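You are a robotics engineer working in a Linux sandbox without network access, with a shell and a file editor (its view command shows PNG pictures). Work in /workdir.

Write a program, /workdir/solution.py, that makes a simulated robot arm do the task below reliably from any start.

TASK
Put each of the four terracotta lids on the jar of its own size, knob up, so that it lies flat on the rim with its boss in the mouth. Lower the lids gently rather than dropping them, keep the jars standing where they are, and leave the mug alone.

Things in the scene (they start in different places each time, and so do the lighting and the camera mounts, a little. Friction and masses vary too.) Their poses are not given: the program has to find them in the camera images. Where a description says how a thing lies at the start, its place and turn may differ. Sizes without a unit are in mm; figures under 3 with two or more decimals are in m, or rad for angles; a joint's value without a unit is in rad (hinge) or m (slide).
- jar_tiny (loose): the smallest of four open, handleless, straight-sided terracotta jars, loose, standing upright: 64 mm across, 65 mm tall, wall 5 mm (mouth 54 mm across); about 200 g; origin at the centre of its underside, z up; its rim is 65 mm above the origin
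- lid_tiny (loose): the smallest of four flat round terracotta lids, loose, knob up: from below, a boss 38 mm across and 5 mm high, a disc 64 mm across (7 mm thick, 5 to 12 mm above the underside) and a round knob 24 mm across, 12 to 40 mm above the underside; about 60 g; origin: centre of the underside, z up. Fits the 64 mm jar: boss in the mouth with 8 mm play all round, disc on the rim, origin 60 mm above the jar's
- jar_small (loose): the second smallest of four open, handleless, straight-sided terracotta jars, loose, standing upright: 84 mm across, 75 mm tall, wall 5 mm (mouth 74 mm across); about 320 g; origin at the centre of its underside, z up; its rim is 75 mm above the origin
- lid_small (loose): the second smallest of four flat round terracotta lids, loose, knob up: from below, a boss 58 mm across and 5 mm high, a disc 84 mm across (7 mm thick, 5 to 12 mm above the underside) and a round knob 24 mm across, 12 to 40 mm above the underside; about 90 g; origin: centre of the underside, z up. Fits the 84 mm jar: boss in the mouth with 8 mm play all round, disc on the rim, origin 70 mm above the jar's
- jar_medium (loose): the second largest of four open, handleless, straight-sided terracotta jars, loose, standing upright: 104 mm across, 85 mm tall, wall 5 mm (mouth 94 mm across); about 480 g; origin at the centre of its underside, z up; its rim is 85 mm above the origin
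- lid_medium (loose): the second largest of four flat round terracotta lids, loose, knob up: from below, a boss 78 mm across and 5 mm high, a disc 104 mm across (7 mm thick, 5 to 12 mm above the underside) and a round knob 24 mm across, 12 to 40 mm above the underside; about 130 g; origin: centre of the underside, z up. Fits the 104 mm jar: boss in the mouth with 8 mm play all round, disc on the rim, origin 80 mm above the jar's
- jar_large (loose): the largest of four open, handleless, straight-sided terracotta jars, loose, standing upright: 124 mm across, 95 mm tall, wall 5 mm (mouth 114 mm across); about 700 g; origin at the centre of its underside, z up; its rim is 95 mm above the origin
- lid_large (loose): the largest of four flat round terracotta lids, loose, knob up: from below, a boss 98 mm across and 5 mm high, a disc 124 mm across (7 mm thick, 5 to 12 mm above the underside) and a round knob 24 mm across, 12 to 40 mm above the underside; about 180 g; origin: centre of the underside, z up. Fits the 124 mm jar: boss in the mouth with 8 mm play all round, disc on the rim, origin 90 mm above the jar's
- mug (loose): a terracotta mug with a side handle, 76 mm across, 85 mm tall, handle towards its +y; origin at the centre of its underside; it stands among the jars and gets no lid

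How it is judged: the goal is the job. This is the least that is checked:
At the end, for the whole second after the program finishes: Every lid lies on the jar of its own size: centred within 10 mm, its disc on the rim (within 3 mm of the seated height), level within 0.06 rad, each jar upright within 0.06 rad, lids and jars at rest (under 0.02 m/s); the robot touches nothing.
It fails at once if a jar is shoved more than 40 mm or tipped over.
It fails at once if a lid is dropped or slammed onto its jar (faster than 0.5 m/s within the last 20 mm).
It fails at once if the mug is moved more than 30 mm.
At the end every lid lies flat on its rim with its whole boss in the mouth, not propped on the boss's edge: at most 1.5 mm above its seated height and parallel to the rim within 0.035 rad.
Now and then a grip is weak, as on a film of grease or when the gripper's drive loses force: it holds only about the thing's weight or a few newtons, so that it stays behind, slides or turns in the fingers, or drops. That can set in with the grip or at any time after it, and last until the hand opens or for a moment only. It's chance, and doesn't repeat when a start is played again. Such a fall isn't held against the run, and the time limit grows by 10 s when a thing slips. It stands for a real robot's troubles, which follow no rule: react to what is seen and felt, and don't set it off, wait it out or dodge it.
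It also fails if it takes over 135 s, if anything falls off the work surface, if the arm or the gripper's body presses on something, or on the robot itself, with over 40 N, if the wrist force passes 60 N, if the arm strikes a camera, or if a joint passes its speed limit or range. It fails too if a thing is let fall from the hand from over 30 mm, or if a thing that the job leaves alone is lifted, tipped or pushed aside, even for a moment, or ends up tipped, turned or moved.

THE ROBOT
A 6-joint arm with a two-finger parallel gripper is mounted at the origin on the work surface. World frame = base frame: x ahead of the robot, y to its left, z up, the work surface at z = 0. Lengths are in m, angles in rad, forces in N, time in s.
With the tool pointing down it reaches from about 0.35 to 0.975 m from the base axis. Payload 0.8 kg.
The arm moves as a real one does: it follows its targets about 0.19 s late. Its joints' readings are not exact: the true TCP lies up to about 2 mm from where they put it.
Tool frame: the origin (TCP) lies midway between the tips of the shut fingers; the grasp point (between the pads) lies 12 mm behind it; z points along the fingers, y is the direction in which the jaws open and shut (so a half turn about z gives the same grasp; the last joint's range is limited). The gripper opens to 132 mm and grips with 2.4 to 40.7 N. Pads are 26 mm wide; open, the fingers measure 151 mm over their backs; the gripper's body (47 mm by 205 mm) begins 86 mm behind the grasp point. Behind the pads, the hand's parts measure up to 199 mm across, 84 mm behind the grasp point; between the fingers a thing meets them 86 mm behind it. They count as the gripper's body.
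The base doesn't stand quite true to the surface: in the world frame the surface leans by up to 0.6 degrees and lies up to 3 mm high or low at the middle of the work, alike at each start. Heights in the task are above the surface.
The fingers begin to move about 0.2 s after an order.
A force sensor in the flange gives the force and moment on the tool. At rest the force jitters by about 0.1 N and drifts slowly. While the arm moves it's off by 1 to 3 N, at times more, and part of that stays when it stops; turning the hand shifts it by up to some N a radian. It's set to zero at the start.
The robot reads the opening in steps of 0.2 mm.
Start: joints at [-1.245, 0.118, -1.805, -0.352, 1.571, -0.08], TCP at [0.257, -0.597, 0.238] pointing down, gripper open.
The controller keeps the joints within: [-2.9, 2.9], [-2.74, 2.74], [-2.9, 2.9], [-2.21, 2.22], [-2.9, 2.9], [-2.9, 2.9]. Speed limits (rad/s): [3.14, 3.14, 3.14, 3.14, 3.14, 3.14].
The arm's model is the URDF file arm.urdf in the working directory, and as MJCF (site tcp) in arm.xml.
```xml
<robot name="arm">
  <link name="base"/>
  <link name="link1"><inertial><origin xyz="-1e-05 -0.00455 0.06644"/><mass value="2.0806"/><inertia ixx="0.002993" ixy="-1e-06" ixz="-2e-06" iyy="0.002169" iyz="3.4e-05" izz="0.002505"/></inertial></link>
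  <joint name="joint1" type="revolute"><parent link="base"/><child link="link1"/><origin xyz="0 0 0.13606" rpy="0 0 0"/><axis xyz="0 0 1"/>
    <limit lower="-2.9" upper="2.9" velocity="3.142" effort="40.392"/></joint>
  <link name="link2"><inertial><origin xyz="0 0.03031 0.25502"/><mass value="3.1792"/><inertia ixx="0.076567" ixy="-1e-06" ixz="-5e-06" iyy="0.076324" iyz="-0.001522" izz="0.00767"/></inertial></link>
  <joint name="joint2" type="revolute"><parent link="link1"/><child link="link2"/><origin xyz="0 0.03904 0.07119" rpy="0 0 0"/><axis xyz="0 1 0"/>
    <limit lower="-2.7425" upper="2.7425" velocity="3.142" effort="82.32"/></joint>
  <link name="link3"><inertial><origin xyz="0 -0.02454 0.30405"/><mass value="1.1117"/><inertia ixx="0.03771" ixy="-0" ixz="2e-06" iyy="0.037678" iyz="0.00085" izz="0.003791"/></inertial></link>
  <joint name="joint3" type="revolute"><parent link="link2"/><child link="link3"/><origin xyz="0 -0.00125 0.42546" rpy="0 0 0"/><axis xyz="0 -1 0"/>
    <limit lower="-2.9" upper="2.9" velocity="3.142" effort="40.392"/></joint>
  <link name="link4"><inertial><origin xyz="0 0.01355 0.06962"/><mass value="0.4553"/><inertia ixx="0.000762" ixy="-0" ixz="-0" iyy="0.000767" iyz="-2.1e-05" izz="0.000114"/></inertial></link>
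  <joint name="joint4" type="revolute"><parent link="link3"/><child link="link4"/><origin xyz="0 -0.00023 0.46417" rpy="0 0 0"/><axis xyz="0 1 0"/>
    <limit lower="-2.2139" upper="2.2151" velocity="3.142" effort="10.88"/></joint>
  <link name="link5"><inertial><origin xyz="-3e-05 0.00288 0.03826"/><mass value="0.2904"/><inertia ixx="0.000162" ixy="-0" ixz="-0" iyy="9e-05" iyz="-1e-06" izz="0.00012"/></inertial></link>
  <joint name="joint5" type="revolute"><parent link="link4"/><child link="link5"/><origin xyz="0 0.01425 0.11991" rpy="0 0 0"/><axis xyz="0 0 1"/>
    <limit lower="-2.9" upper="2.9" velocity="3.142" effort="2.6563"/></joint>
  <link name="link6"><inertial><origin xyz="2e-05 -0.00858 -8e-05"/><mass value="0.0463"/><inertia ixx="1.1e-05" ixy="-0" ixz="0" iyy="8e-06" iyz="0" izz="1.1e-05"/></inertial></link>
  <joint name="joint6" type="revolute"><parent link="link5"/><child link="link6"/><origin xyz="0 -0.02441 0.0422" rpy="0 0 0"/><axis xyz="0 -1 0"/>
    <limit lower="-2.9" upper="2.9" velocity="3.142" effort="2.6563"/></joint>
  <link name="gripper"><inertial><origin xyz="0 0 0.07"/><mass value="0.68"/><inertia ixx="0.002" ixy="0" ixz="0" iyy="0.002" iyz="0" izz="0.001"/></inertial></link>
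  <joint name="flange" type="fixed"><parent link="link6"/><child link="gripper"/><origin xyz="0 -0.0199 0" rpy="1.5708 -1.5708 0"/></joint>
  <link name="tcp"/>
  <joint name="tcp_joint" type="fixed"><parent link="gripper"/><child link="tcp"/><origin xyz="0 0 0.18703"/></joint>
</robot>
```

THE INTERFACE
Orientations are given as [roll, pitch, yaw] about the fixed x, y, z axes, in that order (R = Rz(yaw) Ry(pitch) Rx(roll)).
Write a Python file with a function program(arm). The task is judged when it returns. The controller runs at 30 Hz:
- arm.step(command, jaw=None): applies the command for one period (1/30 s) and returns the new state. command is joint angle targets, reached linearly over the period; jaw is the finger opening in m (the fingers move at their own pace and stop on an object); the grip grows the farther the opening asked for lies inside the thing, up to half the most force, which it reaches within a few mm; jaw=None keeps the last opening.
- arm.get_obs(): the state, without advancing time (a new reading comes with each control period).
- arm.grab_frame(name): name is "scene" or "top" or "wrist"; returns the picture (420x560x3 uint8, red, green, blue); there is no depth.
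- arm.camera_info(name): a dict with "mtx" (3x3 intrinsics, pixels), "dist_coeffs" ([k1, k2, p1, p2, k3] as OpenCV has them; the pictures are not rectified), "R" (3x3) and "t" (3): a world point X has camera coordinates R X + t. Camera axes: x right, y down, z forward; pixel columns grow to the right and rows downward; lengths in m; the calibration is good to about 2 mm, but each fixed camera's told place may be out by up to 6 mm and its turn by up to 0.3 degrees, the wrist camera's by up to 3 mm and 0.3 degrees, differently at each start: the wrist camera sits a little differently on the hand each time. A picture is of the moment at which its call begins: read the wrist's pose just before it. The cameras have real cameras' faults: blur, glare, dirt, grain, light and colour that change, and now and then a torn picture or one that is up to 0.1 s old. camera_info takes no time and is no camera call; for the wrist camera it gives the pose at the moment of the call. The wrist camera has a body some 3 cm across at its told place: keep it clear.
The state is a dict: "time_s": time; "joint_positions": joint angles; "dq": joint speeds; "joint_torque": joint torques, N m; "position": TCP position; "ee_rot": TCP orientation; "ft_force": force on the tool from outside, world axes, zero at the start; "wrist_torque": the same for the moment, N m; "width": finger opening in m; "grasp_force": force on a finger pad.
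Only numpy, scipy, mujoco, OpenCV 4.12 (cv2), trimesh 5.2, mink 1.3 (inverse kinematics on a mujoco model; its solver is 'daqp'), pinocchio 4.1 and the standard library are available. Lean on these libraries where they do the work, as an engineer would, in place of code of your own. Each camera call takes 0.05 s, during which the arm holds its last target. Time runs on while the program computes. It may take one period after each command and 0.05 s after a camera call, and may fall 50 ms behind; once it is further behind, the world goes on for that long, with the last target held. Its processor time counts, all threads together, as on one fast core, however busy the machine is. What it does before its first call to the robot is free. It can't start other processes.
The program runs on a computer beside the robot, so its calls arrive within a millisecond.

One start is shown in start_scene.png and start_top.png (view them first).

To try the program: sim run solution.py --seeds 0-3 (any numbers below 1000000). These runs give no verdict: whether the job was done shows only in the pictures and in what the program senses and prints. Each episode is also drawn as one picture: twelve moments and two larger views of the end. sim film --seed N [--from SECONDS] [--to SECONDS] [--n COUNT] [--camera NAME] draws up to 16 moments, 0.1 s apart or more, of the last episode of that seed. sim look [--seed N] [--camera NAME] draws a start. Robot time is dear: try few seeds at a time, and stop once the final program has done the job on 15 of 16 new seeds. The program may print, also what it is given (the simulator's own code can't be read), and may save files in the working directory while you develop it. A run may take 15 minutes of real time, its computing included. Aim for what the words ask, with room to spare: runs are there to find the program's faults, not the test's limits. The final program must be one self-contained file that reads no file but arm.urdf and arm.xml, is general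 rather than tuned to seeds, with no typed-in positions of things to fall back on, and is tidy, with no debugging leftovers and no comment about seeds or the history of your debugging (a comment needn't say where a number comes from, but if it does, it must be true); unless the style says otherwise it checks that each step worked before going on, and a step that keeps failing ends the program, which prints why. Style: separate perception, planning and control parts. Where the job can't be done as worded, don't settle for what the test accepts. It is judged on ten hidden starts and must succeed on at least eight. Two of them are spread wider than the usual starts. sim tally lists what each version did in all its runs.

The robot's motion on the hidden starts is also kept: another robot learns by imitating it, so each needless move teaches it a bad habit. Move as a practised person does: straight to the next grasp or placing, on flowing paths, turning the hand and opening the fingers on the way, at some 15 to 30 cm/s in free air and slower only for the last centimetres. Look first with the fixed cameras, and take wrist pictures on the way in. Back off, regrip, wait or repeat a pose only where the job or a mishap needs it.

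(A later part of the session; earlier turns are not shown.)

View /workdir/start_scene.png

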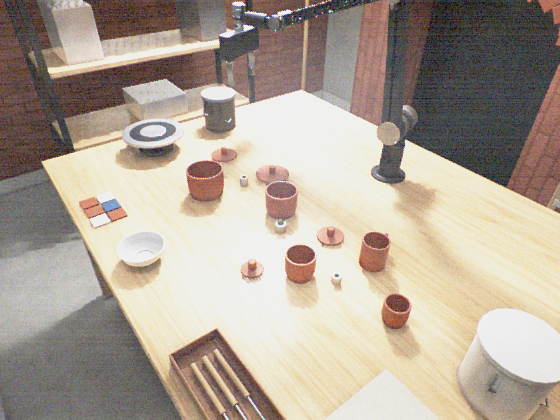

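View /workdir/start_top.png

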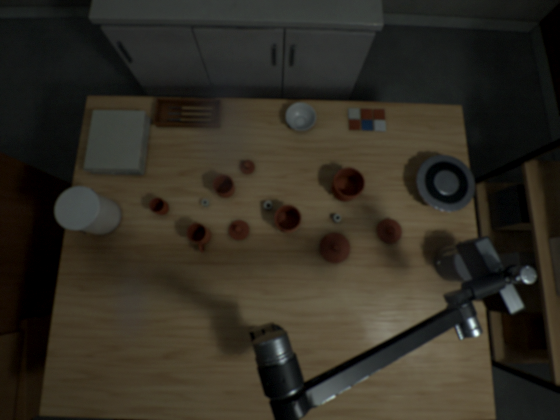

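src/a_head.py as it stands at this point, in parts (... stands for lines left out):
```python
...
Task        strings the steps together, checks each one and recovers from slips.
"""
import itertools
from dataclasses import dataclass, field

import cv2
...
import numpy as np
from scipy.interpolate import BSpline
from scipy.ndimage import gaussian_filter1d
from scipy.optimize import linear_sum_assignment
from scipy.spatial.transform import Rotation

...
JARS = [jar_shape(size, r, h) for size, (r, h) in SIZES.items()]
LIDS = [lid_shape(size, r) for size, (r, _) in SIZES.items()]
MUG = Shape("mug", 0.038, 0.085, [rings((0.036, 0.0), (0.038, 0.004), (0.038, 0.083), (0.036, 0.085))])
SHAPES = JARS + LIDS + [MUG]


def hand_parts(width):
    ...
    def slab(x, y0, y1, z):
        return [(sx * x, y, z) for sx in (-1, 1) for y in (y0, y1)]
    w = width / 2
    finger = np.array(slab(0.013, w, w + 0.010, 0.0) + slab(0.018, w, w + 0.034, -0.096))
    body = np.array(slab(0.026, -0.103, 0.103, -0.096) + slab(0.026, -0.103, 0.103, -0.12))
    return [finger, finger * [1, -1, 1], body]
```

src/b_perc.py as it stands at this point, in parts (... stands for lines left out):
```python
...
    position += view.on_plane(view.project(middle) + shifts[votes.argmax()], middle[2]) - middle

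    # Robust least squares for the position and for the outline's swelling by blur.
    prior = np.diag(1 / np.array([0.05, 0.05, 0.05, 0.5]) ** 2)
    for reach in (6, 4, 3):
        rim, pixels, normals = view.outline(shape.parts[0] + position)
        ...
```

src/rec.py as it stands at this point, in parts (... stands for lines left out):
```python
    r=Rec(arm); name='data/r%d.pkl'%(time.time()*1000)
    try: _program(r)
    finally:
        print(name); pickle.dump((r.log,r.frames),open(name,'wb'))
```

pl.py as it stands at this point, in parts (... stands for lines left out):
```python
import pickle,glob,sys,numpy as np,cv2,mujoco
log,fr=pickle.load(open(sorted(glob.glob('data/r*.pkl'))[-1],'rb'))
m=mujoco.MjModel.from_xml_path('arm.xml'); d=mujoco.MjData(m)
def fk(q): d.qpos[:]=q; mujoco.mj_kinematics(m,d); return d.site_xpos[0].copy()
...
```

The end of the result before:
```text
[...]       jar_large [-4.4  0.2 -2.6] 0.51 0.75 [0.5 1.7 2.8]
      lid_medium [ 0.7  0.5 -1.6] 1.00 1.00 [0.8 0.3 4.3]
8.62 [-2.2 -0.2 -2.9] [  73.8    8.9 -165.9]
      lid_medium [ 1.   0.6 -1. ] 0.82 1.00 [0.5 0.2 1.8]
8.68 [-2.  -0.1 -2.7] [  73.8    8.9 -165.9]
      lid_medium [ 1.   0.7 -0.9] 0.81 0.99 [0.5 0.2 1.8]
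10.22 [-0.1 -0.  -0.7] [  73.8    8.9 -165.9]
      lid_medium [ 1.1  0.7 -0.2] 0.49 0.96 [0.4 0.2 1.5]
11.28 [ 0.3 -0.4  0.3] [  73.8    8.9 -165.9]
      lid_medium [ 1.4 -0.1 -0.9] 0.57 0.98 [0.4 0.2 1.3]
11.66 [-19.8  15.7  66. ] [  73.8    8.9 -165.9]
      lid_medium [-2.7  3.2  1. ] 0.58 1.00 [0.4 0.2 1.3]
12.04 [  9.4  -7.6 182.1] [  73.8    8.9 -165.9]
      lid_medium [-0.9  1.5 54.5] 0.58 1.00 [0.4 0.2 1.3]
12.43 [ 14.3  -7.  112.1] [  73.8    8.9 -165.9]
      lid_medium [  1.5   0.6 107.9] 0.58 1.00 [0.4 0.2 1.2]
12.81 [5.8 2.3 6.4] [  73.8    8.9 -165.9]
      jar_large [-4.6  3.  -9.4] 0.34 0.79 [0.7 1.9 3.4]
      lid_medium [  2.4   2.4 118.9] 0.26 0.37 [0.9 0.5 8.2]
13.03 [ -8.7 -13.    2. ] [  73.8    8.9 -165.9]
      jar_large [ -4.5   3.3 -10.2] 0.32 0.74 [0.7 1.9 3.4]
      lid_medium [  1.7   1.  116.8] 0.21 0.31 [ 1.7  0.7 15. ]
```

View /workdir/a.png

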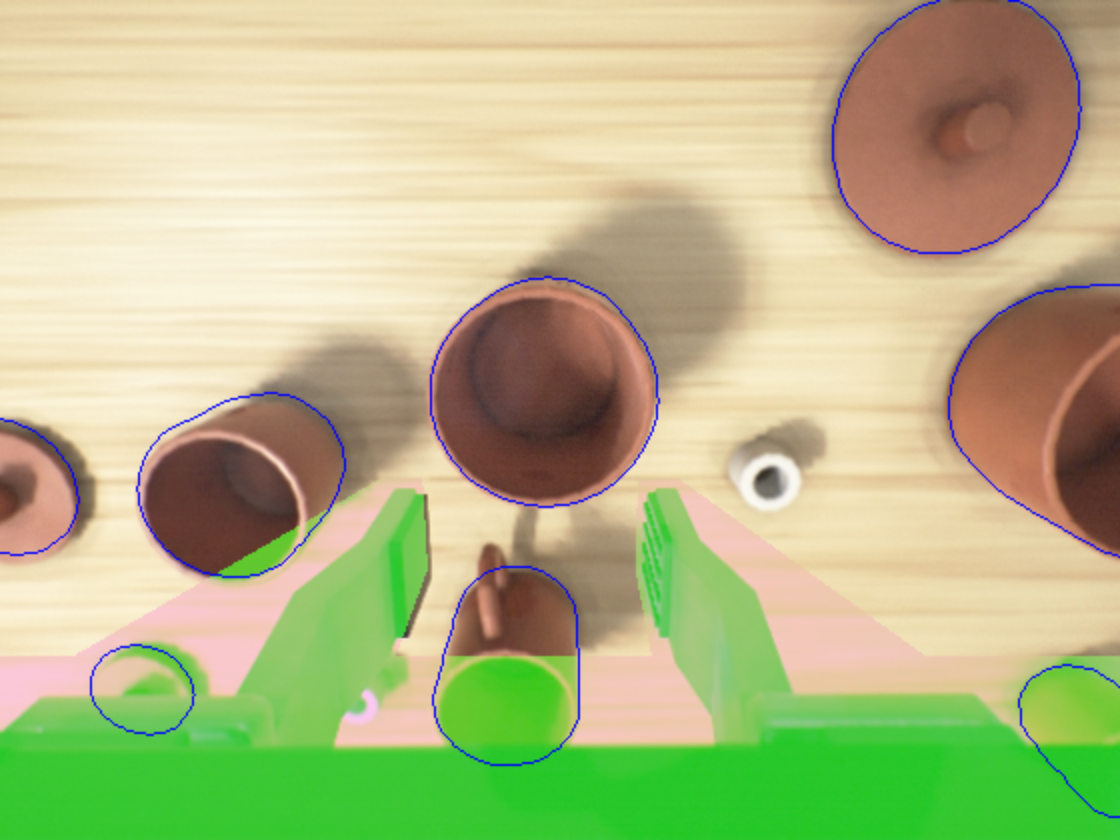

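```bash
cd /workdir; sed -i 's/^FOOT = .*/FOOT = [0.82, 0.95, 0.18, 0.42]/' src/a_head.py
python3 - <<'E'
s=open('/workdir/src/a_head.py').read()
s=s.replace("slab(0.013, w, w + 0.010, 0.0) + slab(0.018, w, w + 0.034, -0.096)","slab(0.013, w - 0.002, w + 0.010, 0.0) + slab(0.018, w - 0.002, w + 0.025, -0.096)")
s=s.replace("slab(0.026, -0.103, 0.103, -0.096) + slab(0.026, -0.103, 0.103, -0.12)","slab(0.024, -0.103, 0.103, -0.096) + slab(0.024, -0.103, 0.103, -0.12)")
open('/workdir/src/a_head.py','w').write(s)
s=open('/workdir/src/b_perc.py').read()
s=s.replace("[0.05, 0.05, 0.05, 0.5]","[0.05, 0.05, 0.05, 0.7]")
open('/workdir/src/b_perc.py','w').write(s)
E
cat > src/c_map.py <<'E'
def foreign(view):
    """Pixels that show neither wood nor terracotta."""
    r, g, b = cv2.split(cv2.GaussianBlur(view.picture.astype(np.float32), (0, 0), 1.5))
    warmth = (r - b) / (r + 12)
    wood = np.median(warmth[r >= np.median(r)])
    return cv2.morphologyEx((warmth < 0.5 * wood).astype(np.uint8), cv2.MORPH_OPEN, np.ones((9, 9), np.uint8))


@dataclass(eq=False)
class Thing:
    shape: Shape
    position: np.ndarray
    on_table: bool = True
    wrist_sightings: int = 0


class World:
    """The map: one robust least-squares fit of the things, the table and the cameras' errors."""

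    CAMERAS = ("top", "scene", "wrist")
    TABLE_MIDDLE = np.array([0.55, 0.0])
    # Spread of the table's height and slopes, then of each camera's shift and turn.
    PRIOR = np.r_[0.003, 0.007, 0.007, ([0.004] * 3 + [0.003] * 3) * 2, [0.002] * 3, [0.003] * 3]

    def __init__(self, top, scene):
        found = identify(top, scene)
        self.foreign = [(view, foreign(view)) for view in (top, scene)]
        self.landmarks = [Thing(shape, (at[0] + at[1]) / 2) for shape, at in found.items()]
        self.things = {thing.shape: thing for thing in self.landmarks}     # those standing or lying about
        self.errors = np.zeros(len(self.PRIOR))
        self.rows = []
        self.confirmed = set()
        for i, view in enumerate((top, scene)):
            for shape, at in found.items():
                others = [part for s, a in found.items() if s is not shape for part in placed(s, a[i])]
                sighting = measure(view, shape, at[i], cv2.dilate(view.draw(others), None), 0.008)
                if sighting and sighting.agreement > 0.6:
                    self.add(self.things[shape], sighting)
                    self.confirmed.add(shape)
        self.solve()

    def table_height(self, point):
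        return self.errors[0] + self.errors[1:3] @ (point[:2] - self.TABLE_MIDDLE)

    def camera_effect(self, view, point):
        """The matrix that turns the error terms into the shift they give to a point seen in a view."""
        effect = np.zeros((3, len(self.PRIOR)))
        first = 3 + 6 * self.CAMERAS.index(view.camera)
        effect[:, first:first + 6] = view.R.T @ np.c_[np.eye(3), np.cross(np.eye(3), view.R @ point + view.t).T]
        return effect

    def as_told(self, view, point):
        return point + self.camera_effect(view, point) @ self.errors

    def corrected(self, view, point):
        return point - self.camera_effect(view, point) @ self.errors

    def add(self, thing, sighting):
        view = sighting.view
        speed = np.linalg.norm(view.velocity)
        # A picture's age is uncertain, so its place along the camera's track is too.
        covariance = (sighting.covariance + (0.001 + 0.012 * speed) ** 2 * np.eye(3)
                      + 0.04 ** 2 * np.outer(view.velocity, view.velocity))
        whiten = np.linalg.inv(np.linalg.cholesky(covariance))
        self.rows.append((self.landmarks.index(thing), whiten,
                          whiten @ self.camera_effect(view, thing.position), whiten @ sighting.position))
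        thing.wrist_sightings += view.camera == "wrist"

    def solve(self):
        n, count = len(self.PRIOR), len(self.landmarks)
        state = np.r_[self.errors, np.ravel([thing.position for thing in self.landmarks])]
        prior = np.diag(np.r_[self.PRIOR, np.full(3 * count, 0.05)] ** -2.0)
        pull = prior @ np.r_[np.zeros(n), state[n:]]
        for i, thing in enumerate(self.landmarks):
            if thing.on_table:
                row = np.zeros(len(state))
                row[:3], row[n + 3 * i + 2] = np.r_[1, thing.position[:2] - self.TABLE_MIDDLE], -1
                prior += np.outer(row, row) / 0.0005 ** 2
        A, b = np.zeros((len(self.rows), 3, len(state))), np.zeros((len(self.rows), 3))
        for k, (i, whiten, effect, value) in enumerate(self.rows):
            A[k, :, :n], A[k, :, n + 3 * i:n + 3 * i + 3], b[k] = effect, whiten, value
        A, b, weight = A.reshape(-1, len(state)), b.ravel(), np.ones(b.size)
        for _ in range(4):
            state = np.linalg.solve(prior + (A.T * weight) @ A, pull + (A.T * weight) @ b)
            weight = np.repeat(1 / (1 + ((A @ state - b).reshape(-1, 3) ** 2).sum(axis=1) / 6), 3)
        self.errors = state[:n]
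        for thing, position in zip(self.landmarks, state[n:].reshape(-1, 3)):
            thing.position = position

    def introduce(self, shape, position, on_table):
        """Enters a lid that has come to lie somewhere new."""
        self.things[shape] = Thing(shape, np.array(position), on_table)
        self.landmarks.append(self.things[shape])
        return self.things[shape]

    def hidden(self, view, but=(), extra=()):
        """Mask of what the hand and the known things cover in a view."""
        parts = [part for shape, thing in self.things.items()
                 if shape not in but and view.sees(thing.position, 250)
                 for part in placed(shape, self.as_told(view, thing.position))]
        margin = 4 if view.camera == "wrist" else 1
        return cv2.dilate(view.draw(parts + view.hand + list(extra)), None, iterations=margin)

    def observe(self, view, shapes, extra=()):
        """Updates the map with what a wrist picture shows of the given things."""
        doubt = 0.012 + 0.1 * np.linalg.norm(view.velocity)
        for shape in shapes:
            thing = self.things[shape]
            if view.sees(thing.position + shape.middle, 20):
                sighting = measure(view, shape, self.as_told(view, thing.position),
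                                   self.hidden(view, [shape], extra), doubt)
                if sighting and sighting.seen > 0.25 and sighting.agreement > 0.65:
                    self.add(thing, sighting)
                    DEBUG('  see',shape.name,(self.corrected(view,sighting.position)-thing.position)*1e3,'%.2f %.2f v%.0f'%(sighting.seen,sighting.agreement,1e3*np.linalg.norm(view.velocity)))
        self.solve()

    def obstacles(self):
        """Upright cylinders that enclose the things: rows of x, y, radius, top."""
        rows = []
        for shape, thing in self.things.items():
            x, y, z = thing.position
            if shape in LIDS:
                rows += [(x, y, shape.radius, z + DISC_TOP), (x, y, KNOB_RADIUS, z + KNOB_TOP)]
            else:
                rows.append((x, y, MUG_REACH if shape is MUG else shape.radius, z + shape.height))
        return np.array(rows)

    def may_be_occupied(self, points):
        """Whether both fixed cameras saw something other than table and pottery at each point."""
        return np.all([sample(mask, view.project(points), 1) > 0 for view, mask in self.foreign], axis=0)


def measure_stack(view, jar, lid, hidden, doubt):
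    """Fits the joint outline of a jar and its lid, each free to shift sideways.

    `jar` and `lid` are (shape, origin) pairs. Returns their two shifts and the share of
    the outline that fits, or None if too little of it shows.
    """
    solids = [shape.parts[0] + origin for shape, origin in (jar, lid)]
    rim, pixels, normals = view.outline(np.vstack(solids))
    scale = view.K[0, 0] / (view.R @ lid[1] + view.t)[2]
    reach = int(doubt * scale)
    fall, clear = edge_strength(view, pixels, normals, reach, hidden)
    found = fall.max(axis=1) > 0.1
    if found.sum() < 35:
        return None
    rim, pixels, normals = rim[found], pixels[found], normals[found]
    edges = pixels + (fall[found].argmax(axis=1) - reach)[:, None] * normals

    def misfit(shifts):
        extents = []
        for solid, shift in zip(solids, shifts.reshape(2, 2) / 1000):
            extents.append((view.project(solid + np.r_[shift, 0]) @ normals.T).max(axis=0))
        return np.r_[(edges * normals).sum(axis=1) - np.maximum(*extents), shifts[:2] / 2, (shifts[2:] - shifts[:2]) / 8]

    starts = [np.r_[0, 0, 400 * doubt * np.cos(a), 400 * doubt * np.sin(a)] for a in np.arange(4) * np.pi / 2]
    best = min((least_squares(misfit, start, loss="soft_l1", diff_step=None, max_nfev=8) for start in starts),
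               key=lambda fit: fit.cost)
    return *np.c_[best.x.reshape(2, 2) / 1000, [0, 0]], np.mean(np.abs(best.fun[:-4]) < 2)


E
cat > src/d_plan.py <<'E'
# ======================================================================================
# Planning
# ======================================================================================

OPENING = 0.050         # jaw opening around a knob
GRASP_HEIGHT = 0.018    # fingertips above a lid's underside
SPEED, ACCELERATION, TURN_RATE = 0.28, 0.7, 1.2
CLEARANCE = 0.02
CLUTTER_HEIGHT = 0.045  # small things on the table are not mapped, so paths stay above them


def seat(jar):
    """Where the origin of a jar's lid belongs."""
    return jar.position + UP * (jar.shape.height - BOSS_HEIGHT)


def plan_order(world, lids, start):
    """The order of the lids with the least empty travel and the least carrying over open jars."""
    def cost(order):
        total, here = 0.0, start[:2]
        for k, lid in enumerate(order):
            a, b = world.things[lid].position[:2], world.things[JAR_OF[lid]].position[:2]
            total, here = total + np.linalg.norm(a - here), b
            for later in order[k + 1:]:
                gaps = np.linalg.norm(np.linspace(a, b, 20) - world.things[JAR_OF[later]].position[:2], axis=1)
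                total += 0.1 * (later.radius > lid.radius and gaps.min() < later.radius)
        return total
    return list(min(itertools.permutations(lids), key=cost))


def hand_cylinders(positions, yaws, lid):
    """Cylinders that enclose the hand and its load: their bottoms' centres and their radii."""
    w = (2 * KNOB_RADIUS if lid else OPENING) / 2
    side = [(w + 0.004, 0.0, 0.014), (w + 0.012, 0.035, 0.016), (w + 0.020, 0.070, 0.018),
            (0.025, 0.096, 0.032), (0.080, 0.096, 0.032)]
    rows = side + [(-y, z, r) for y, z, r in side] + ([(0.0, -GRASP_HEIGHT, lid.radius)] if lid else [])
    y, z, radii = np.array(rows).T
    yaws = yaws[..., None]
    return positions[..., None, :] + np.stack([-np.sin(yaws) * y, np.cos(yaws) * y, z + 0 * yaws], axis=-1), radii


def clearance(bottoms, radii, obstacles):
    """The least gap between the hand's cylinders and the obstacles, for each pose."""
    x, y, radius, top = obstacles.T
    beside = np.hypot(bottoms[..., :1] - x, bottoms[..., 1:2] - y) - radius - radii[:, None]
    return np.maximum(beside, bottoms[..., 2:] - top).min(axis=(-1, -2))


def plan_yaw(world, goal, yaw_now):
    """The turn of the hand at a knob: square to the table unless a neighbour is in the way."""
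    yaws = np.arctan2(goal[1], goal[0]) + np.linspace(-1.8, 1.8, 73)
    yaws = np.r_[yaws, np.clip([yaw_now, 0.0], yaws[0], yaws[-1])]
    obstacles = world.obstacles()
    obstacles = obstacles[np.linalg.norm(obstacles[:, :2] - goal[:2], axis=1) > 0.02]
    bottoms, radii = hand_cylinders(np.tile(goal, (len(yaws), 1)), yaws, None)
    tight = np.maximum(0.015 - clearance(bottoms, radii, obstacles), 0)
    body_ends = goal + (bottoms[:, [4, 9]] - goal) * [1.6, 1.6, 1]
    unknown = world.may_be_occupied(body_ends).any(axis=1)
    return yaws[np.argmin(np.abs(yaws - yaw_now) + 1.3 * np.abs(yaws) + 400 * tight + 3 * unknown)]


class Path:
    """A curve of poses (x, y, z, yaw), timed within the speed and acceleration limits."""

    def __init__(self, poses, creep=0.0, overrun=0.0):
        """The last `creep` metres are taken slowly; the path runs on down by `overrun`."""
        self.goal = poses[-1, :3].copy()
        length = np.r_[0, np.cumsum(np.linalg.norm(np.diff(poses[:, :3], axis=0), axis=1) + 1e-9)]
        self.length = length[-1]
        poses = np.vstack([poses, poses[-1] - [0, 0, overrun, 0]])
        s, ds = np.linspace(0, self.length + overrun, 300, retstep=True)
        self.poses = np.stack([np.interp(s, np.r_[length, self.length + overrun + 1e-9], c) for c in poses.T], axis=1)
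        rate = gaussian_filter1d(np.gradient(self.poses, ds, axis=0), 3, axis=0, mode="nearest")
        bend = np.linalg.norm(np.gradient(rate[:, :3], ds, axis=0), axis=1)
        speed = np.min([np.full(len(s), SPEED), np.sqrt(ACCELERATION / (bend + 1e-6)),
                        TURN_RATE / (np.abs(rate[:, 3]) + 1e-6)], axis=0)
        if creep:
            speed = np.minimum(speed, 0.025 + 3.0 * np.maximum(self.length - creep - s, 0))
        speed[[0, -1]] = 0
        speed = np.sqrt(np.min(speed ** 2 + 2 * ACCELERATION * np.abs(s[:, None] - s), axis=1))
        self.times = np.r_[0, np.cumsum(2 * ds / (speed[1:] + speed[:-1]))]
        self.distances = s

    def at(self, time):
        """The pose and the distance covered at a time."""
        return (np.array([np.interp(time, self.times, c) for c in self.poses.T]),
                np.interp(time, self.times, self.distances))


ARCH = BSpline.design_matrix(np.linspace(0, 1, 200), np.r_[[0] * 3, np.linspace(0, 1, 6), [1] * 3], 3).toarray()


def plan_arch(world, start, goal, lid=None):
    """The shortest smooth arch of poses from `start` that clears everything and comes straight
    down on `goal`. With a lid in hand it also shuns passing over other vessels."""
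    a, b, yaw = start[:3], np.asarray(goal), plan_yaw(world, goal, start[3])
    span = np.linalg.norm((b - a)[:2])
    sideways = np.cross(UP, b - a) / max(span, 0.2)
    low = a[2] < 0.16
    controls = []
    for rise, drop, swerve in itertools.product([0.045, 0.07, 0.10, 0.13, 0.16] if low else [0.0, 0.03],
                                                [0.05, 0.075, 0.10, 0.13, 0.16],
                                                [0, -0.05, 0.05, -0.10, 0.10] if lid else [0]):
        over_a, over_b = a + UP * rise, b + UP * drop
        lead = min(0.3, 0.08 / max(span, 1e-6))
        controls.append([a, a + UP * min(rise / 2, 0.025), over_a,
                         over_a + lead * (b - a) * [1, 1, 0] + swerve * sideways,
                         over_b + lead * (a - b) * [1, 1, 0] + swerve * sideways,
                         over_b, b + UP * 0.03, b])
    curves = ARCH @ np.array(controls)
    from_a, from_b = (np.linalg.norm((curves - end)[..., :2], axis=-1) for end in (a, b))
    progress = (from_a + 1e-4 * np.linspace(0, 1, len(ARCH))) / (from_a + from_b + 1e-4)
    yaws = start[3] + (yaw - start[3]) * progress ** 2 * (3 - 2 * progress)

    points, off_end = curves[:, ::4], np.minimum(from_a, from_b)[:, ::4]
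    bottoms, radii = hand_cylinders(points, yaws[:, ::4], lid)
    gap = np.minimum(clearance(bottoms.astype(np.float32), radii, world.obstacles()),
                     bottoms[..., 2].min(axis=-1) - CLUTTER_HEIGHT + CLEARANCE / 2)
    lack = np.maximum(np.minimum(CLEARANCE, 0.008 + 0.5 * off_end) - gap, 0) * (off_end > 0.004)
    steps = np.linalg.norm(np.diff(points, axis=1), axis=-1)
    cost = steps.sum(axis=1) + 50 * lack.max(axis=1)
    if lid:
        for shape in [MUG] + [jar for jar in JARS if jar is not JAR_OF[lid]]:
            apart = np.linalg.norm((points - world.things[shape].position)[:, 1:, :2], axis=-1)
            cost += 0.5 * (steps * (apart < shape.radius + 0.6 * lid.radius)).sum(axis=1)
    best = cost.argmin()
    DEBUG('arch',np.array(controls[best])[[2,5],2]*1e3,'lack %.1f yaw %.2f'%(lack[best].max()*1e3,yaw))
    return np.c_[curves[best], yaws[best]]


def plan_rise(start, goal, yaw):
    """Poses that go up first and then over to a point in the free air."""
    corner = np.r_[start[:2], goal[2]]
    controls = np.vstack([np.linspace(start[:3], corner, 5), np.linspace(corner, goal, 4)[1:]])
    return np.c_[ARCH @ controls, start[3] + (yaw - start[3]) * (ARCH @ [0, 0, 0, 0, 0.2, 0.5, 0.8, 1])]


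E
cat > src/e_ctl.py <<'E'
# ======================================================================================
# Control
# ======================================================================================

PERIOD, PICTURE_TIME = 1 / 30, 0.05


class Robot:
    """The arm with its tool pointing down, commanded by poses (x, y, z, yaw)."""

    def __init__(self, arm, model):
        self.arm, self.state = arm, arm.get_obs()
        self.joints = mink.Configuration(model)
        self.joints.update(np.array(self.state["joint_positions"]))
        self.tcp_task = mink.FrameTask("tcp", "site", position_cost=1.0, orientation_cost=0.3)
        self.limits = [mink.ConfigurationLimit(model),
                       mink.VelocityLimit(model, {model.joint(i).name: 2.4 for i in range(model.njnt)})]
        self.pose = np.r_[self.state["position"], self.state["ee_rot"][2]]
        self.history = deque([self.state], maxlen=12)

    @property
    def time(self):
        return self.arm.get_obs()["time_s"]

    @property
    def position(self):
        return np.array(self.state["position"])

    @property
    def rotation(self):
        return Rotation.from_euler("xyz", self.state["ee_rot"]).as_matrix()

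    @property
    def velocity(self):
        earlier = self.history[max(-3, -len(self.history))]
        return (self.position - earlier["position"]) / max(self.state["time_s"] - earlier["time_s"], PERIOD)

    def step(self, pose=None, jaw=None):
        self.pose = self.pose if pose is None else np.array(pose)
        self.tcp_task.set_target(mink.SE3.from_rotation_and_translation(
            mink.SO3.from_rpy_radians(np.pi, 0.0, self.pose[3]), self.pose[:3]))
        for _ in range(2):
            rates = mink.solve_ik(self.joints, [self.tcp_task], PERIOD / 2, "daqp", 1e-8, limits=self.limits)
            self.joints.integrate_inplace(rates, PERIOD / 2)
        self.state = self.arm.step(self.joints.q.copy(), jaw)
        self.history.append(self.state)

    def wait(self, seconds, until=lambda: False):
        """Holds the pose until the condition is met; tells whether it was."""
        for _ in range(round(seconds / PERIOD)):
            if until():
                return True
            self.step()
        return until()

    def fixed_view(self, camera):
        """The median of three pictures, which removes grain and torn frames."""
        pictures = [self.arm.grab_frame(camera) for _ in range(3)]
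        a, b, c = pictures
        median = np.maximum(np.minimum(a, b), np.minimum(np.maximum(a, b), c))
        return self.with_hand(View(camera, median, self.arm.camera_info(camera)))

    def wrist_view(self):
        self.state = self.arm.get_obs()
        info = self.arm.camera_info("wrist")
        return self.with_hand(View("wrist", self.arm.grab_frame("wrist"), info, self.velocity))

    def with_hand(self, view):
        view.hand = [part @ self.rotation.T + self.position for part in hand_parts(self.state["width"])]
        return view

    def follow(self, path, jaw=None, goal=None, look=None, stop=None):
        """Follows a path, and tells whether `stop` ended it early.

        goal()           the latest estimate of the path's end; the path bends smoothly to it
        look(view)       is given wrist pictures, more often near the ends, where they are sharp
        stop(remaining)  is asked every period, with the distance left to the goal
        """
        clock, now, last_picture = 0.0, self.time, self.time - 0.1
        shift, aim, covered = np.zeros(3), np.zeros(3), 0.0
        while clock < path.times[-1]:
            speed = np.linalg.norm(self.velocity)
            near_end = speed < 0.2 and min(covered, path.length - covered) < 0.16
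            picture = look and now - last_picture > (0.22 if near_end else 0.6) and path.length - covered > 0.008
            # The target stands still during a picture, so it leads by half that time.
            clock += PERIOD
            pose, covered = path.at(clock + (PICTURE_TIME / 2 if picture else 0))
            if goal:
                aim += 0.4 * ((goal() - path.goal) * np.clip(2 * covered / path.length - 0.3, 0, 1) - aim)
                shift += 0.4 * (aim - shift)
            self.step(pose + np.r_[shift, 0], jaw)
            if stop and stop(path.length - covered):
                return True
            if picture:
                last_picture = self.time
                look(self.wrist_view())
                clock += PICTURE_TIME
            now = self.time
        return False


E
cat > src/f_task.py <<'E'
# ======================================================================================
# Task
# ======================================================================================

class Slip(Exception):
    """The lid is not, or no longer, in the hand."""


class Job:
    def __init__(self, robot):
        self.robot = robot
        self.world = self.survey()
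        self.held = None
        self.offsets = []
        self.on_jar = {}

    def survey(self):
        for _ in range(3):
            world = World(self.robot.fixed_view("top"), self.robot.fixed_view("scene"))
            missing = [shape.name for shape in SHAPES if shape not in world.confirmed]
            if not missing:
                return world
        raise Failure("cannot find " + ", ".join(missing))

    def open_things(self):
        return [s for s, t in self.world.things.items() if t.on_table and s is not MUG and LID_OF.get(s) not in self.on_jar]

    def look(self, view):
        robot, world = self.robot, self.world
        load = []
        DEBUG('pic %.2f'%robot.state['time_s'],robot.position*1e3)
        if self.held:
            origin = robot.position + robot.rotation @ self.offset
            sighting = measure(view, self.held, world.as_told(view, origin), world.hidden(view), 0.012)
            if sighting and sighting.seen > 0.25 and sighting.agreement > 0.7:
                self.offsets.append(robot.rotation.T @ (world.corrected(view, sighting.position) - robot.position))
                self.offset = np.median(self.offsets[-3:], axis=0)
            if sighting: DEBUG('  held',robot.rotation.T @ (world.corrected(view, sighting.position) - robot.position)*1e3,'%.2f %.2f'%(sighting.seen,sighting.agreement), robot.state['width'],robot.state['grasp_force'])
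            load = placed(self.held, world.as_told(view, origin))
        for lid in self.on_jar:
            jar = world.things[JAR_OF[lid]]
            if np.linalg.norm((jar.position - robot.position)[:2]) < 0.03:
                r = measure_stack(view, (jar.shape, world.as_told(view, jar.position)), (lid, world.as_told(view, seat(jar))), world.hidden(view, [lid, jar.shape]), 0.014)
                if r: DEBUG('  stack',lid.name,r[0]*1e3,(r[1]-r[0])*1e3,r[2])
        if np.linalg.norm(view.velocity) < 0.22:
            world.observe(view, self.open_things(), load)

    def pick(self, shape):
        robot, lid = self.robot, self.world.things[shape]
        def grasp():
            return lid.position + UP * GRASP_HEIGHT
        robot.follow(Path(plan_arch(self.world, robot.pose, grasp()), creep=0.001), OPENING, grasp, self.look)
        robot.step(jaw=0.0)
        robot.wait(1.0, lambda: robot.state["grasp_force"] > 15 or robot.state["width"] < 0.015)
        DEBUG('grip',robot.state['width'],robot.state['grasp_force'],(robot.position-grasp())*1e3)
        if robot.state["width"] < 0.018:
            raise Slip
        self.offset = robot.rotation.T @ (lid.position - robot.position) * [1, 0, 1]
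        self.offsets = [self.offset]
        self.held = shape
        del self.world.things[shape]

    def place(self, shape):
        robot, jar = self.robot, self.world.things[JAR_OF[shape]]
        def goal():
            return seat(jar) - Rotation.from_euler("xyz", [np.pi, 0, robot.pose[3]]).apply(self.offset)
        loads = []
        def touched(remaining=0.0):
            if robot.state["width"] < 0.018:
                raise Slip
            loads.append(robot.state["ft_force"][2])
            return remaining < 0.04 and np.mean(loads[-2:]) - np.median(loads[-14:-2]) > 2.5
        path = Path(plan_arch(self.world, robot.pose, goal(), shape), creep=0.006, overrun=0.012)
        hit = robot.follow(path, None, goal, self.look, touched) or robot.wait(0.4, touched)
        DEBUG('touch %.2f'%robot.time,hit,(robot.position-goal())*1e3,np.array(loads[-16:]))
        robot.step(np.r_[robot.pose[:2], robot.position[2] - 0.0005, robot.pose[3]], OPENING)
        robot.wait(1.0, lambda: robot.state["width"] > 0.026)
        self.held = None
        self.world.introduce(shape, seat(jar), False)
        self.on_jar[shape] = True

    def run(self):
        robot = self.robot
        for shape in plan_order(self.world, LIDS, robot.position):
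            DEBUG('=====',shape.name)
            self.pick(shape)
            self.place(shape)
        robot.follow(Path(plan_rise(robot.pose, robot.pose[:3] + UP * 0.08, robot.pose[3])), look=self.look)
        robot.wait(0.2)
        DEBUG(self.world.errors*1e3)


def program(arm):
    model = mujoco.MjModel.from_xml_path("arm.xml")
    try:
        Job(Robot(arm, model)).run()
    except Failure as why:
        print("Stopped:", why)
E
python3 - <<'E'
s=open('/workdir/src/a_head.py').read()
s=s.replace("from dataclasses import dataclass, field","from collections import deque\nfrom dataclasses import dataclass").replace("import linear_sum_assignment","import least_squares, linear_sum_assignment")
s=s.replace("SHAPES = JARS + LIDS + [MUG]\n","MUG_REACH = 0.07        # from the mug's axis to the outside of its handle\nSHAPES = JARS + LIDS + [MUG]\nJAR_OF, LID_OF = dict(zip(LIDS, JARS)), dict(zip(JARS, LIDS))\n")
open('/workdir/src/a_head.py','w').write(s)
E
cat > src/dbg.py <<'E'


np.set_printoptions(precision=1,suppress=True,linewidth=200)
LOG=[]
def DEBUG(*a): LOG.append(' '.join(str(x) for x in a))
E
sed -i "s|print(name); pickle|print(name); open(name[:-3]+'txt','w').write('\\\\n'.join(LOG)+'\\\\n'); pickle|" src/rec.py
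cat > build.sh <<'E'
cat src/[a-f]_*.py src/dbg.py src/rec.py > dev.py
cat src/[a-f]_*.py | grep -v 'DEBUG(\|identify.gains' > solution.py
E
sh build.sh; sim run dev.py --seeds 0; cat $(ls data/r*.txt | tail -1)
```

```text
seed 0: ran (27.98 s, 0.43 s of it while the program computed)
  peaks (forces smoothed over 0.04 s; joint_speed as a share of its limit): {'wrist_N': 6.05, 'joint_speed': 0.31}
  printed:
    data/r1799221558865.pkl
seed 0 drawn, picture: /workdir/pics/film_18_0.png
1 run
===== lid_medium
arch [235.3  65.1] lack 0.0 yaw 0.00
pic 0.90 [ 256.3 -595.2  239.1]
  see lid_medium [  7.9  16.7 -14.3] 0.27 0.96 v49
pic 1.55 [ 351.5 -526.5  203.8]
pic 2.20 [ 474.4 -434.   100. ]
pic 2.55 [ 534.2 -383.5   63.8]
pic 2.83 [ 544.6 -380.2   37.5]
  see lid_medium [-0.5 -2.3  1.1] 0.69 1.00 v90
grip 0.023549999999999998 20.35145491361618 [1.1 0.1 0.9]
arch [146.9 151.8] lack 0.0 yaw 0.00
pic 3.72 [ 546.9 -382.1   17.8]
  held [-1.3  1.  19.5] 0.59 1.00 0.023549999999999998 20.35048484802246
pic 4.00 [ 542.2 -379.1   40.1]
  held [-1.3  1.  20.6] 0.59 0.98 0.023549999999999998 20.34979373216629
pic 4.65 [ 487.5 -322.9  148.2]
  held [-1.5  0.8 20.2] 0.59 0.98 0.023549999999999998 20.34908026456833
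pic 5.30 [ 472.1 -139.5  153.9]
  held [-1.5  0.9 20.9] 0.42 0.97 0.023549999999999998 20.349626541137695
pic 5.95 [511.7  38.6 152.6]
  held [-1.5  0.9 20.1] 0.44 0.98 0.023549999999999998 20.349309146404266
pic 6.30 [566.6  97.  146.4]
  held [-1.8  1.  21. ] 0.23 0.95 0.023549999999999998 20.349402129650116
  see lid_large [ 1.3 -0.7 -4.2] 0.31 0.82 v168
pic 6.58 [581.7 108.6 124.3]
  held [-0.9  0.4 18.4] 0.14 0.68 0.023549999999999998 20.349479913711548
  see lid_large [ 1.8  2.3 -3.3] 0.33 0.97 v79
  see jar_small [ -3.2   2.5 -14.1] 0.52 0.90 v79
touch 7.27 True [ 1.3  0.2 -1.5] [-1.4 -1.1 -1.1 -1.  -0.2 -0.7 -0.9 -1.  -1.  -0.6 -0.4 -0.3 -0.2 -1.2 -1.4  7.3]
===== lid_small
arch [144.6 121.6] lack 0.0 yaw 0.00
pic 7.70 [584.3 110.8  97.8]
  see lid_large [-0.8 -0.9  1.4] 0.27 1.00 v7
  see jar_small [-5.2  3.1 -8.6] 0.29 0.93 v7
pic 7.98 [580.9 110.2 119.2]
  stack lid_medium [-1.2  0.8  0. ] [4.6 0.5 0. ] 0.9803921568627451
  see jar_small [ -4.2   5.5 -11.1] 0.36 0.94 v149
pic 8.63 [552.  243.4 139.1]
pic 9.28 [509.1 409.4 112.6]
  see jar_small [ 0.2 -2.2 -2.5] 0.54 0.71 v178
  see lid_small [ 0.1 -1.2  0.2] 0.89 0.99 v178
pic 9.57 [507.8 428.2  70.1]
  see lid_small [-0.5 -1.3  1.2] 0.74 1.00 v142
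grip 0.023549999999999998 20.350341796875 [-0.1  0.5  0.4]
arch [121.  140.5] lack 0.0 yaw 0.00
pic 10.65 [507.4 426.   21.4]
  held [-0.9  0.8 17.9] 0.61 0.98 0.023549999999999998 20.349512100219727
pic 10.93 [502.7 421.9  42.3]
  held [-1.   0.7 18.3] 0.61 0.98 0.023549999999999998 20.348338186740875
pic 11.22 [503.5 412.8  96.2]
  held [-1.2  0.8 18.4] 0.61 0.98 0.023549999999999998 20.348836183547974
pic 11.87 [529.4 276.6 137. ]
  held [-0.9  1.  18.1] 0.24 0.96 0.023549999999999998 20.34906506538391
pic 12.15 [526.  269.8 119.7]
  held [-1.2  0.8 18.5] 0.21 0.95 0.023549999999999998 20.34834712743759
touch 12.87 True [1.9 0.3 0. ] [-0.9 -1.3 -0.9 -0.9 -1.  -0.9 -1.1 -0.7 -0.6 -1.2 -1.  -0.8 -0.8 -0.8  3.6  4.2]
===== lid_tiny
arch [134.9 120.9] lack 0.0 yaw 0.00
pic 13.30 [524.8 265.8  87.2]
  stack lid_small [0.2 0.1 0. ] [2.8 0.8 0. ] 0.9166666666666666
pic 13.58 [522.8 261.7 110.4]
  stack lid_small [-2.6  6.4  0. ] [ 2.5 -7.1  0. ] 0.9347826086956522
pic 13.90 [496.1 289.1 138.4]
pic 14.42 [389.  360.9 117.9]
  see lid_tiny [ 1.5 -1.7  1.5] 0.97 1.00 v116
pic 14.70 [371.4 372.9  77.4]
  see lid_tiny [-0.9 -0.3 -4.8] 0.87 1.00 v168
pic 14.98 [370.2 372.7  44.7]
  see lid_tiny [ 0.  -1.   0.3] 0.78 0.97 v98
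grip 0.023549999999999998 20.35056173801422 [0.1 0.3 0.3]
arch [121.  153.3] lack 0.0 yaw 0.00
pic 15.83 [370.3 367.4  21.3]
  held [-0.3  0.8 18.5] 0.50 0.98 0.023549999999999998 20.349833965301514
pic 16.12 [365.3 360.9  43.4]
  held [-0.5  0.5 18.8] 0.51 1.00 0.023549999999999998 20.349808037281036
pic 16.40 [358.5 350.5  99.5]
  held [-1.   0.5 19.5] 0.50 0.98 0.023549999999999998 20.349356532096863
pic 17.05 [323.3 194.8 129.1]
  held [-0.9  0.6 19.3] 0.49 0.96 0.023549999999999998 20.349878668785095
pic 17.70 [317.3  12.8 141.7]
  held [-0.9  0.6 19.1] 0.49 0.96 0.023549999999999998 20.349829494953156
pic 18.35 [ 325.6 -166.4  145.8]
  held [-0.5  0.7 18.4] 0.49 0.94 0.023549999999999998 20.34978210926056
pic 18.63 [ 343.6 -215.9  131.2]
  held [-0.9  0.5 19.2] 0.18 0.89 0.023549999999999998 20.34999042749405
pic 18.92 [ 353.8 -230.5  107.4]
touch 19.67 True [ 1.4 -0.9 -1.2] [-0.2 -0.1 -0.3 -0.8 -0.7 -1.2 -1.2 -1.2 -0.5 -0.5 -0.4 -0.3 -0.2 -0.1  2.3  4.2]
===== lid_large
arch [122.4 118.1] lack 0.2 yaw 0.00
pic 20.10 [ 357.5 -225.8   76.3]
  stack lid_tiny [0.1 2.1 0. ] [ 3.  -2.6  0. ] 0.9743589743589743
pic 20.38 [ 358.  -223.    97.4]
  stack lid_tiny [0.3 2.9 0. ] [ 2.8 -4.   0. ] 1.0
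pic 21.03 [ 487.1 -179.8  121.6]
pic 21.68 [ 657.2 -117.5  117. ]
pic 21.97 [695.7 -97.6  87.7]
  see lid_large [-0.2  0.5  0.2] 0.69 0.86 v175
pic 22.25 [703.7 -96.1  46.7]
  see lid_large [-0.7 -1.  -1.6] 0.70 0.95 v115
grip 0.023549999999999998 20.31406670808792 [2.3 1.8 1.9]
arch [148.  159.6] lack 0.0 yaw 0.00
pic 23.23 [ 706.7 -101.3   20. ]
  held [-3.3  1.1 18.2] 0.58 0.93 0.023549999999999998 20.316990315914154
pic 23.52 [ 697.4 -105.3   37.6]
  held [-3.1  1.1 19.5] 0.57 0.89 0.023549999999999998 20.32265156507492
pic 23.93 [ 684.9 -110.1  126.1]
  held [-3.5  1.1 19.6] 0.56 0.96 0.023549999999999998 20.322063267230988
pic 24.55 [ 579.1 -176.8  151.3]
  held [-3.4  1.2 19.3] 0.41 0.93 0.023549999999999998 20.32216340303421
pic 24.83 [ 570.6 -177.1  136.5]
  held [-3.4  1.4 19. ] 0.28 0.86 0.023549999999999998 20.323947966098785
touch 25.52 True [ 1.6 -0.8  0.2] [-2.2 -2.  -2.6 -1.8 -1.7 -2.1 -1.3 -1.4 -1.2 -1.3 -1.5 -1.6 -1.3  0.7  0.5  1.9]
pic 25.95 [ 568.1 -177.9  106.6]
  stack lid_large [-0.9  0.1  0. ] [ 2.9 -0.9  0. ] 1.0
pic 26.23 [ 564.5 -175.8  131. ]
  stack lid_large [-0.7 -1.   0. ] [2.9 0.1 0. ] 1.0
[ 0.8 -1.7  5.1 -0.7 -4.3 -1.4  2.5 -0.9  2.5  1.9 -2.9  0.9  0.6  1.8 -1.   0.4  1.3  1.  -1.  -0.2 -2.2]
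```

View /workdir/pics/film_18_0.png

```bash
cd /workdir; python3 -c "import matplotlib" ; cat > pl.py <<'E'
import pickle,glob,sys,numpy as np,cv2,mujoco
f=sys.argv[1] if len(sys.argv)>1 else sorted(glob.glob('data/r*.pkl'))[-1]
t0,t1=(float(sys.argv[2]),float(sys.argv[3])) if len(sys.argv)>2 else (0,1e9)
log,fr=pickle.load(open(f,'rb'))
m=mujoco.MjModel.from_xml_path('arm.xml'); d=mujoco.MjData(m)
def fk(q): d.qpos[:]=q; mujoco.mj_kinematics(m,d); return d.site_xpos[0].copy()
log=[l for l in log if t0<=l[2]['time_s']<=t1]
t=np.array([o['time_s'] for _,_,o in log]); P=np.array([o['position'] for _,_,o in log]); C=np.array([fk(c) for c,_,_ in log]); F=np.array([o['ft_force'] for _,_,o in log])
E=np.array([o['ee_rot'] for _,_,o in log]); E[:,0]=E[:,0]%(2*np.pi)-np.pi
rows=[('speed',[np.linalg.norm(np.gradient(P,t,axis=0),axis=1),np.linalg.norm(np.gradient(C,t,axis=0),axis=1)]),('z',[P[:,2],C[:,2]]),('F',list(F.T-F[0][:,None])),('tilt',list(E[:,:2].T)),('w/grip',[np.array([min(o['width']*1e3,55) for _,_,o in log]),np.array([o['grasp_force'] for _,_,o in log])])]
im=np.full((200*len(rows),1800,3),255,np.uint8)
X=lambda t_:(t_-t[0])/(t[-1]-t[0])*1790
for k,(n,ys) in enumerate(rows):
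    lo,hi=np.min(ys),np.max(ys)
    for s in range(int(t[0])+1,int(t[-1])+1): cv2.line(im,(int(X(s)),200*k),(int(X(s)),200*k+200),(220,220,220)); cv2.putText(im,str(s),(int(X(s)),200*k+198),0,.4,(0,0,0))
    for y,c in list(zip(ys,[(255,0,0),(0,160,0),(0,0,255)]))[::-1]: cv2.polylines(im,[np.c_[X(t),200*k+190-(y-lo)/(hi-lo)*175].astype(np.int32)],False,c,1,cv2.LINE_AA)
    cv2.putText(im,'%s %.3f..%.3f'%(n,lo,hi),(5,200*k+12),0,.5,(0,0,0))
cv2.imwrite('a.png',im)
W=[cv2.putText(f[3][...,::-1].copy(),'%s %.2f'%(f[0],f[1]['time_s']),(5,30),0,1,(255,0,0),2) for f in fr if t0<=f[1]['time_s']<=t1][:20]; W+=[W[0]*0]*(-len(W)%4)
cv2.imwrite('b.png',cv2.resize(np.vstack([np.hstack(W[i:i+4]) for i in range(0,len(W),4)]),None,fx=.7,fy=.7,interpolation=cv2.INTER_AREA))
E
python3 pl.py
```

View /workdir/a.png

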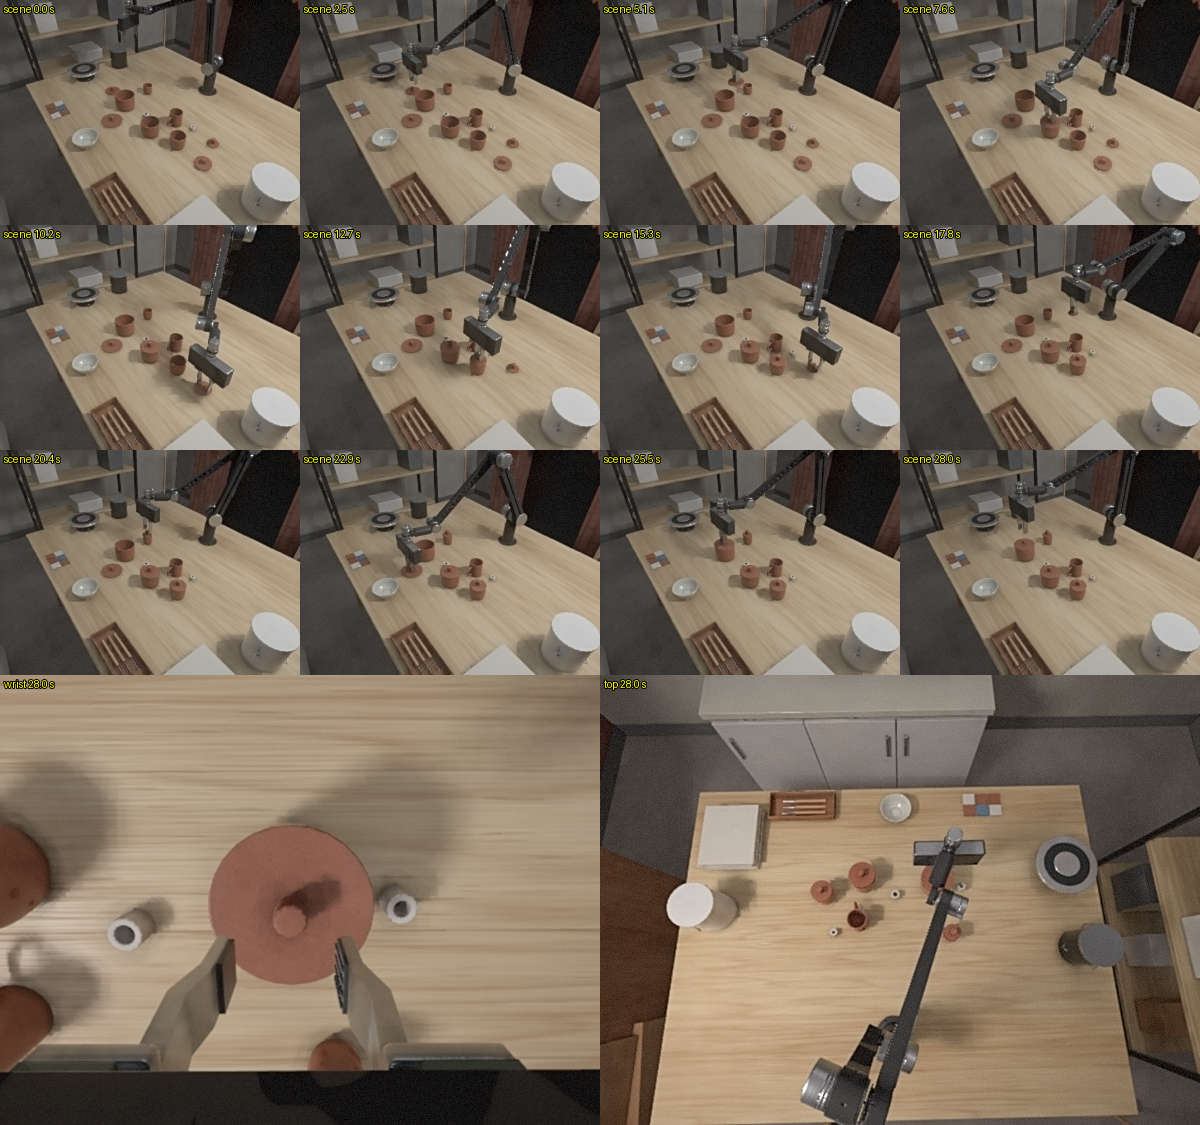

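```text
Traceback (most recent call last):
  File "<string>", line 1, in <module>
    import matplotlib
ModuleNotFoundError: No module named 'matplotlib'
```

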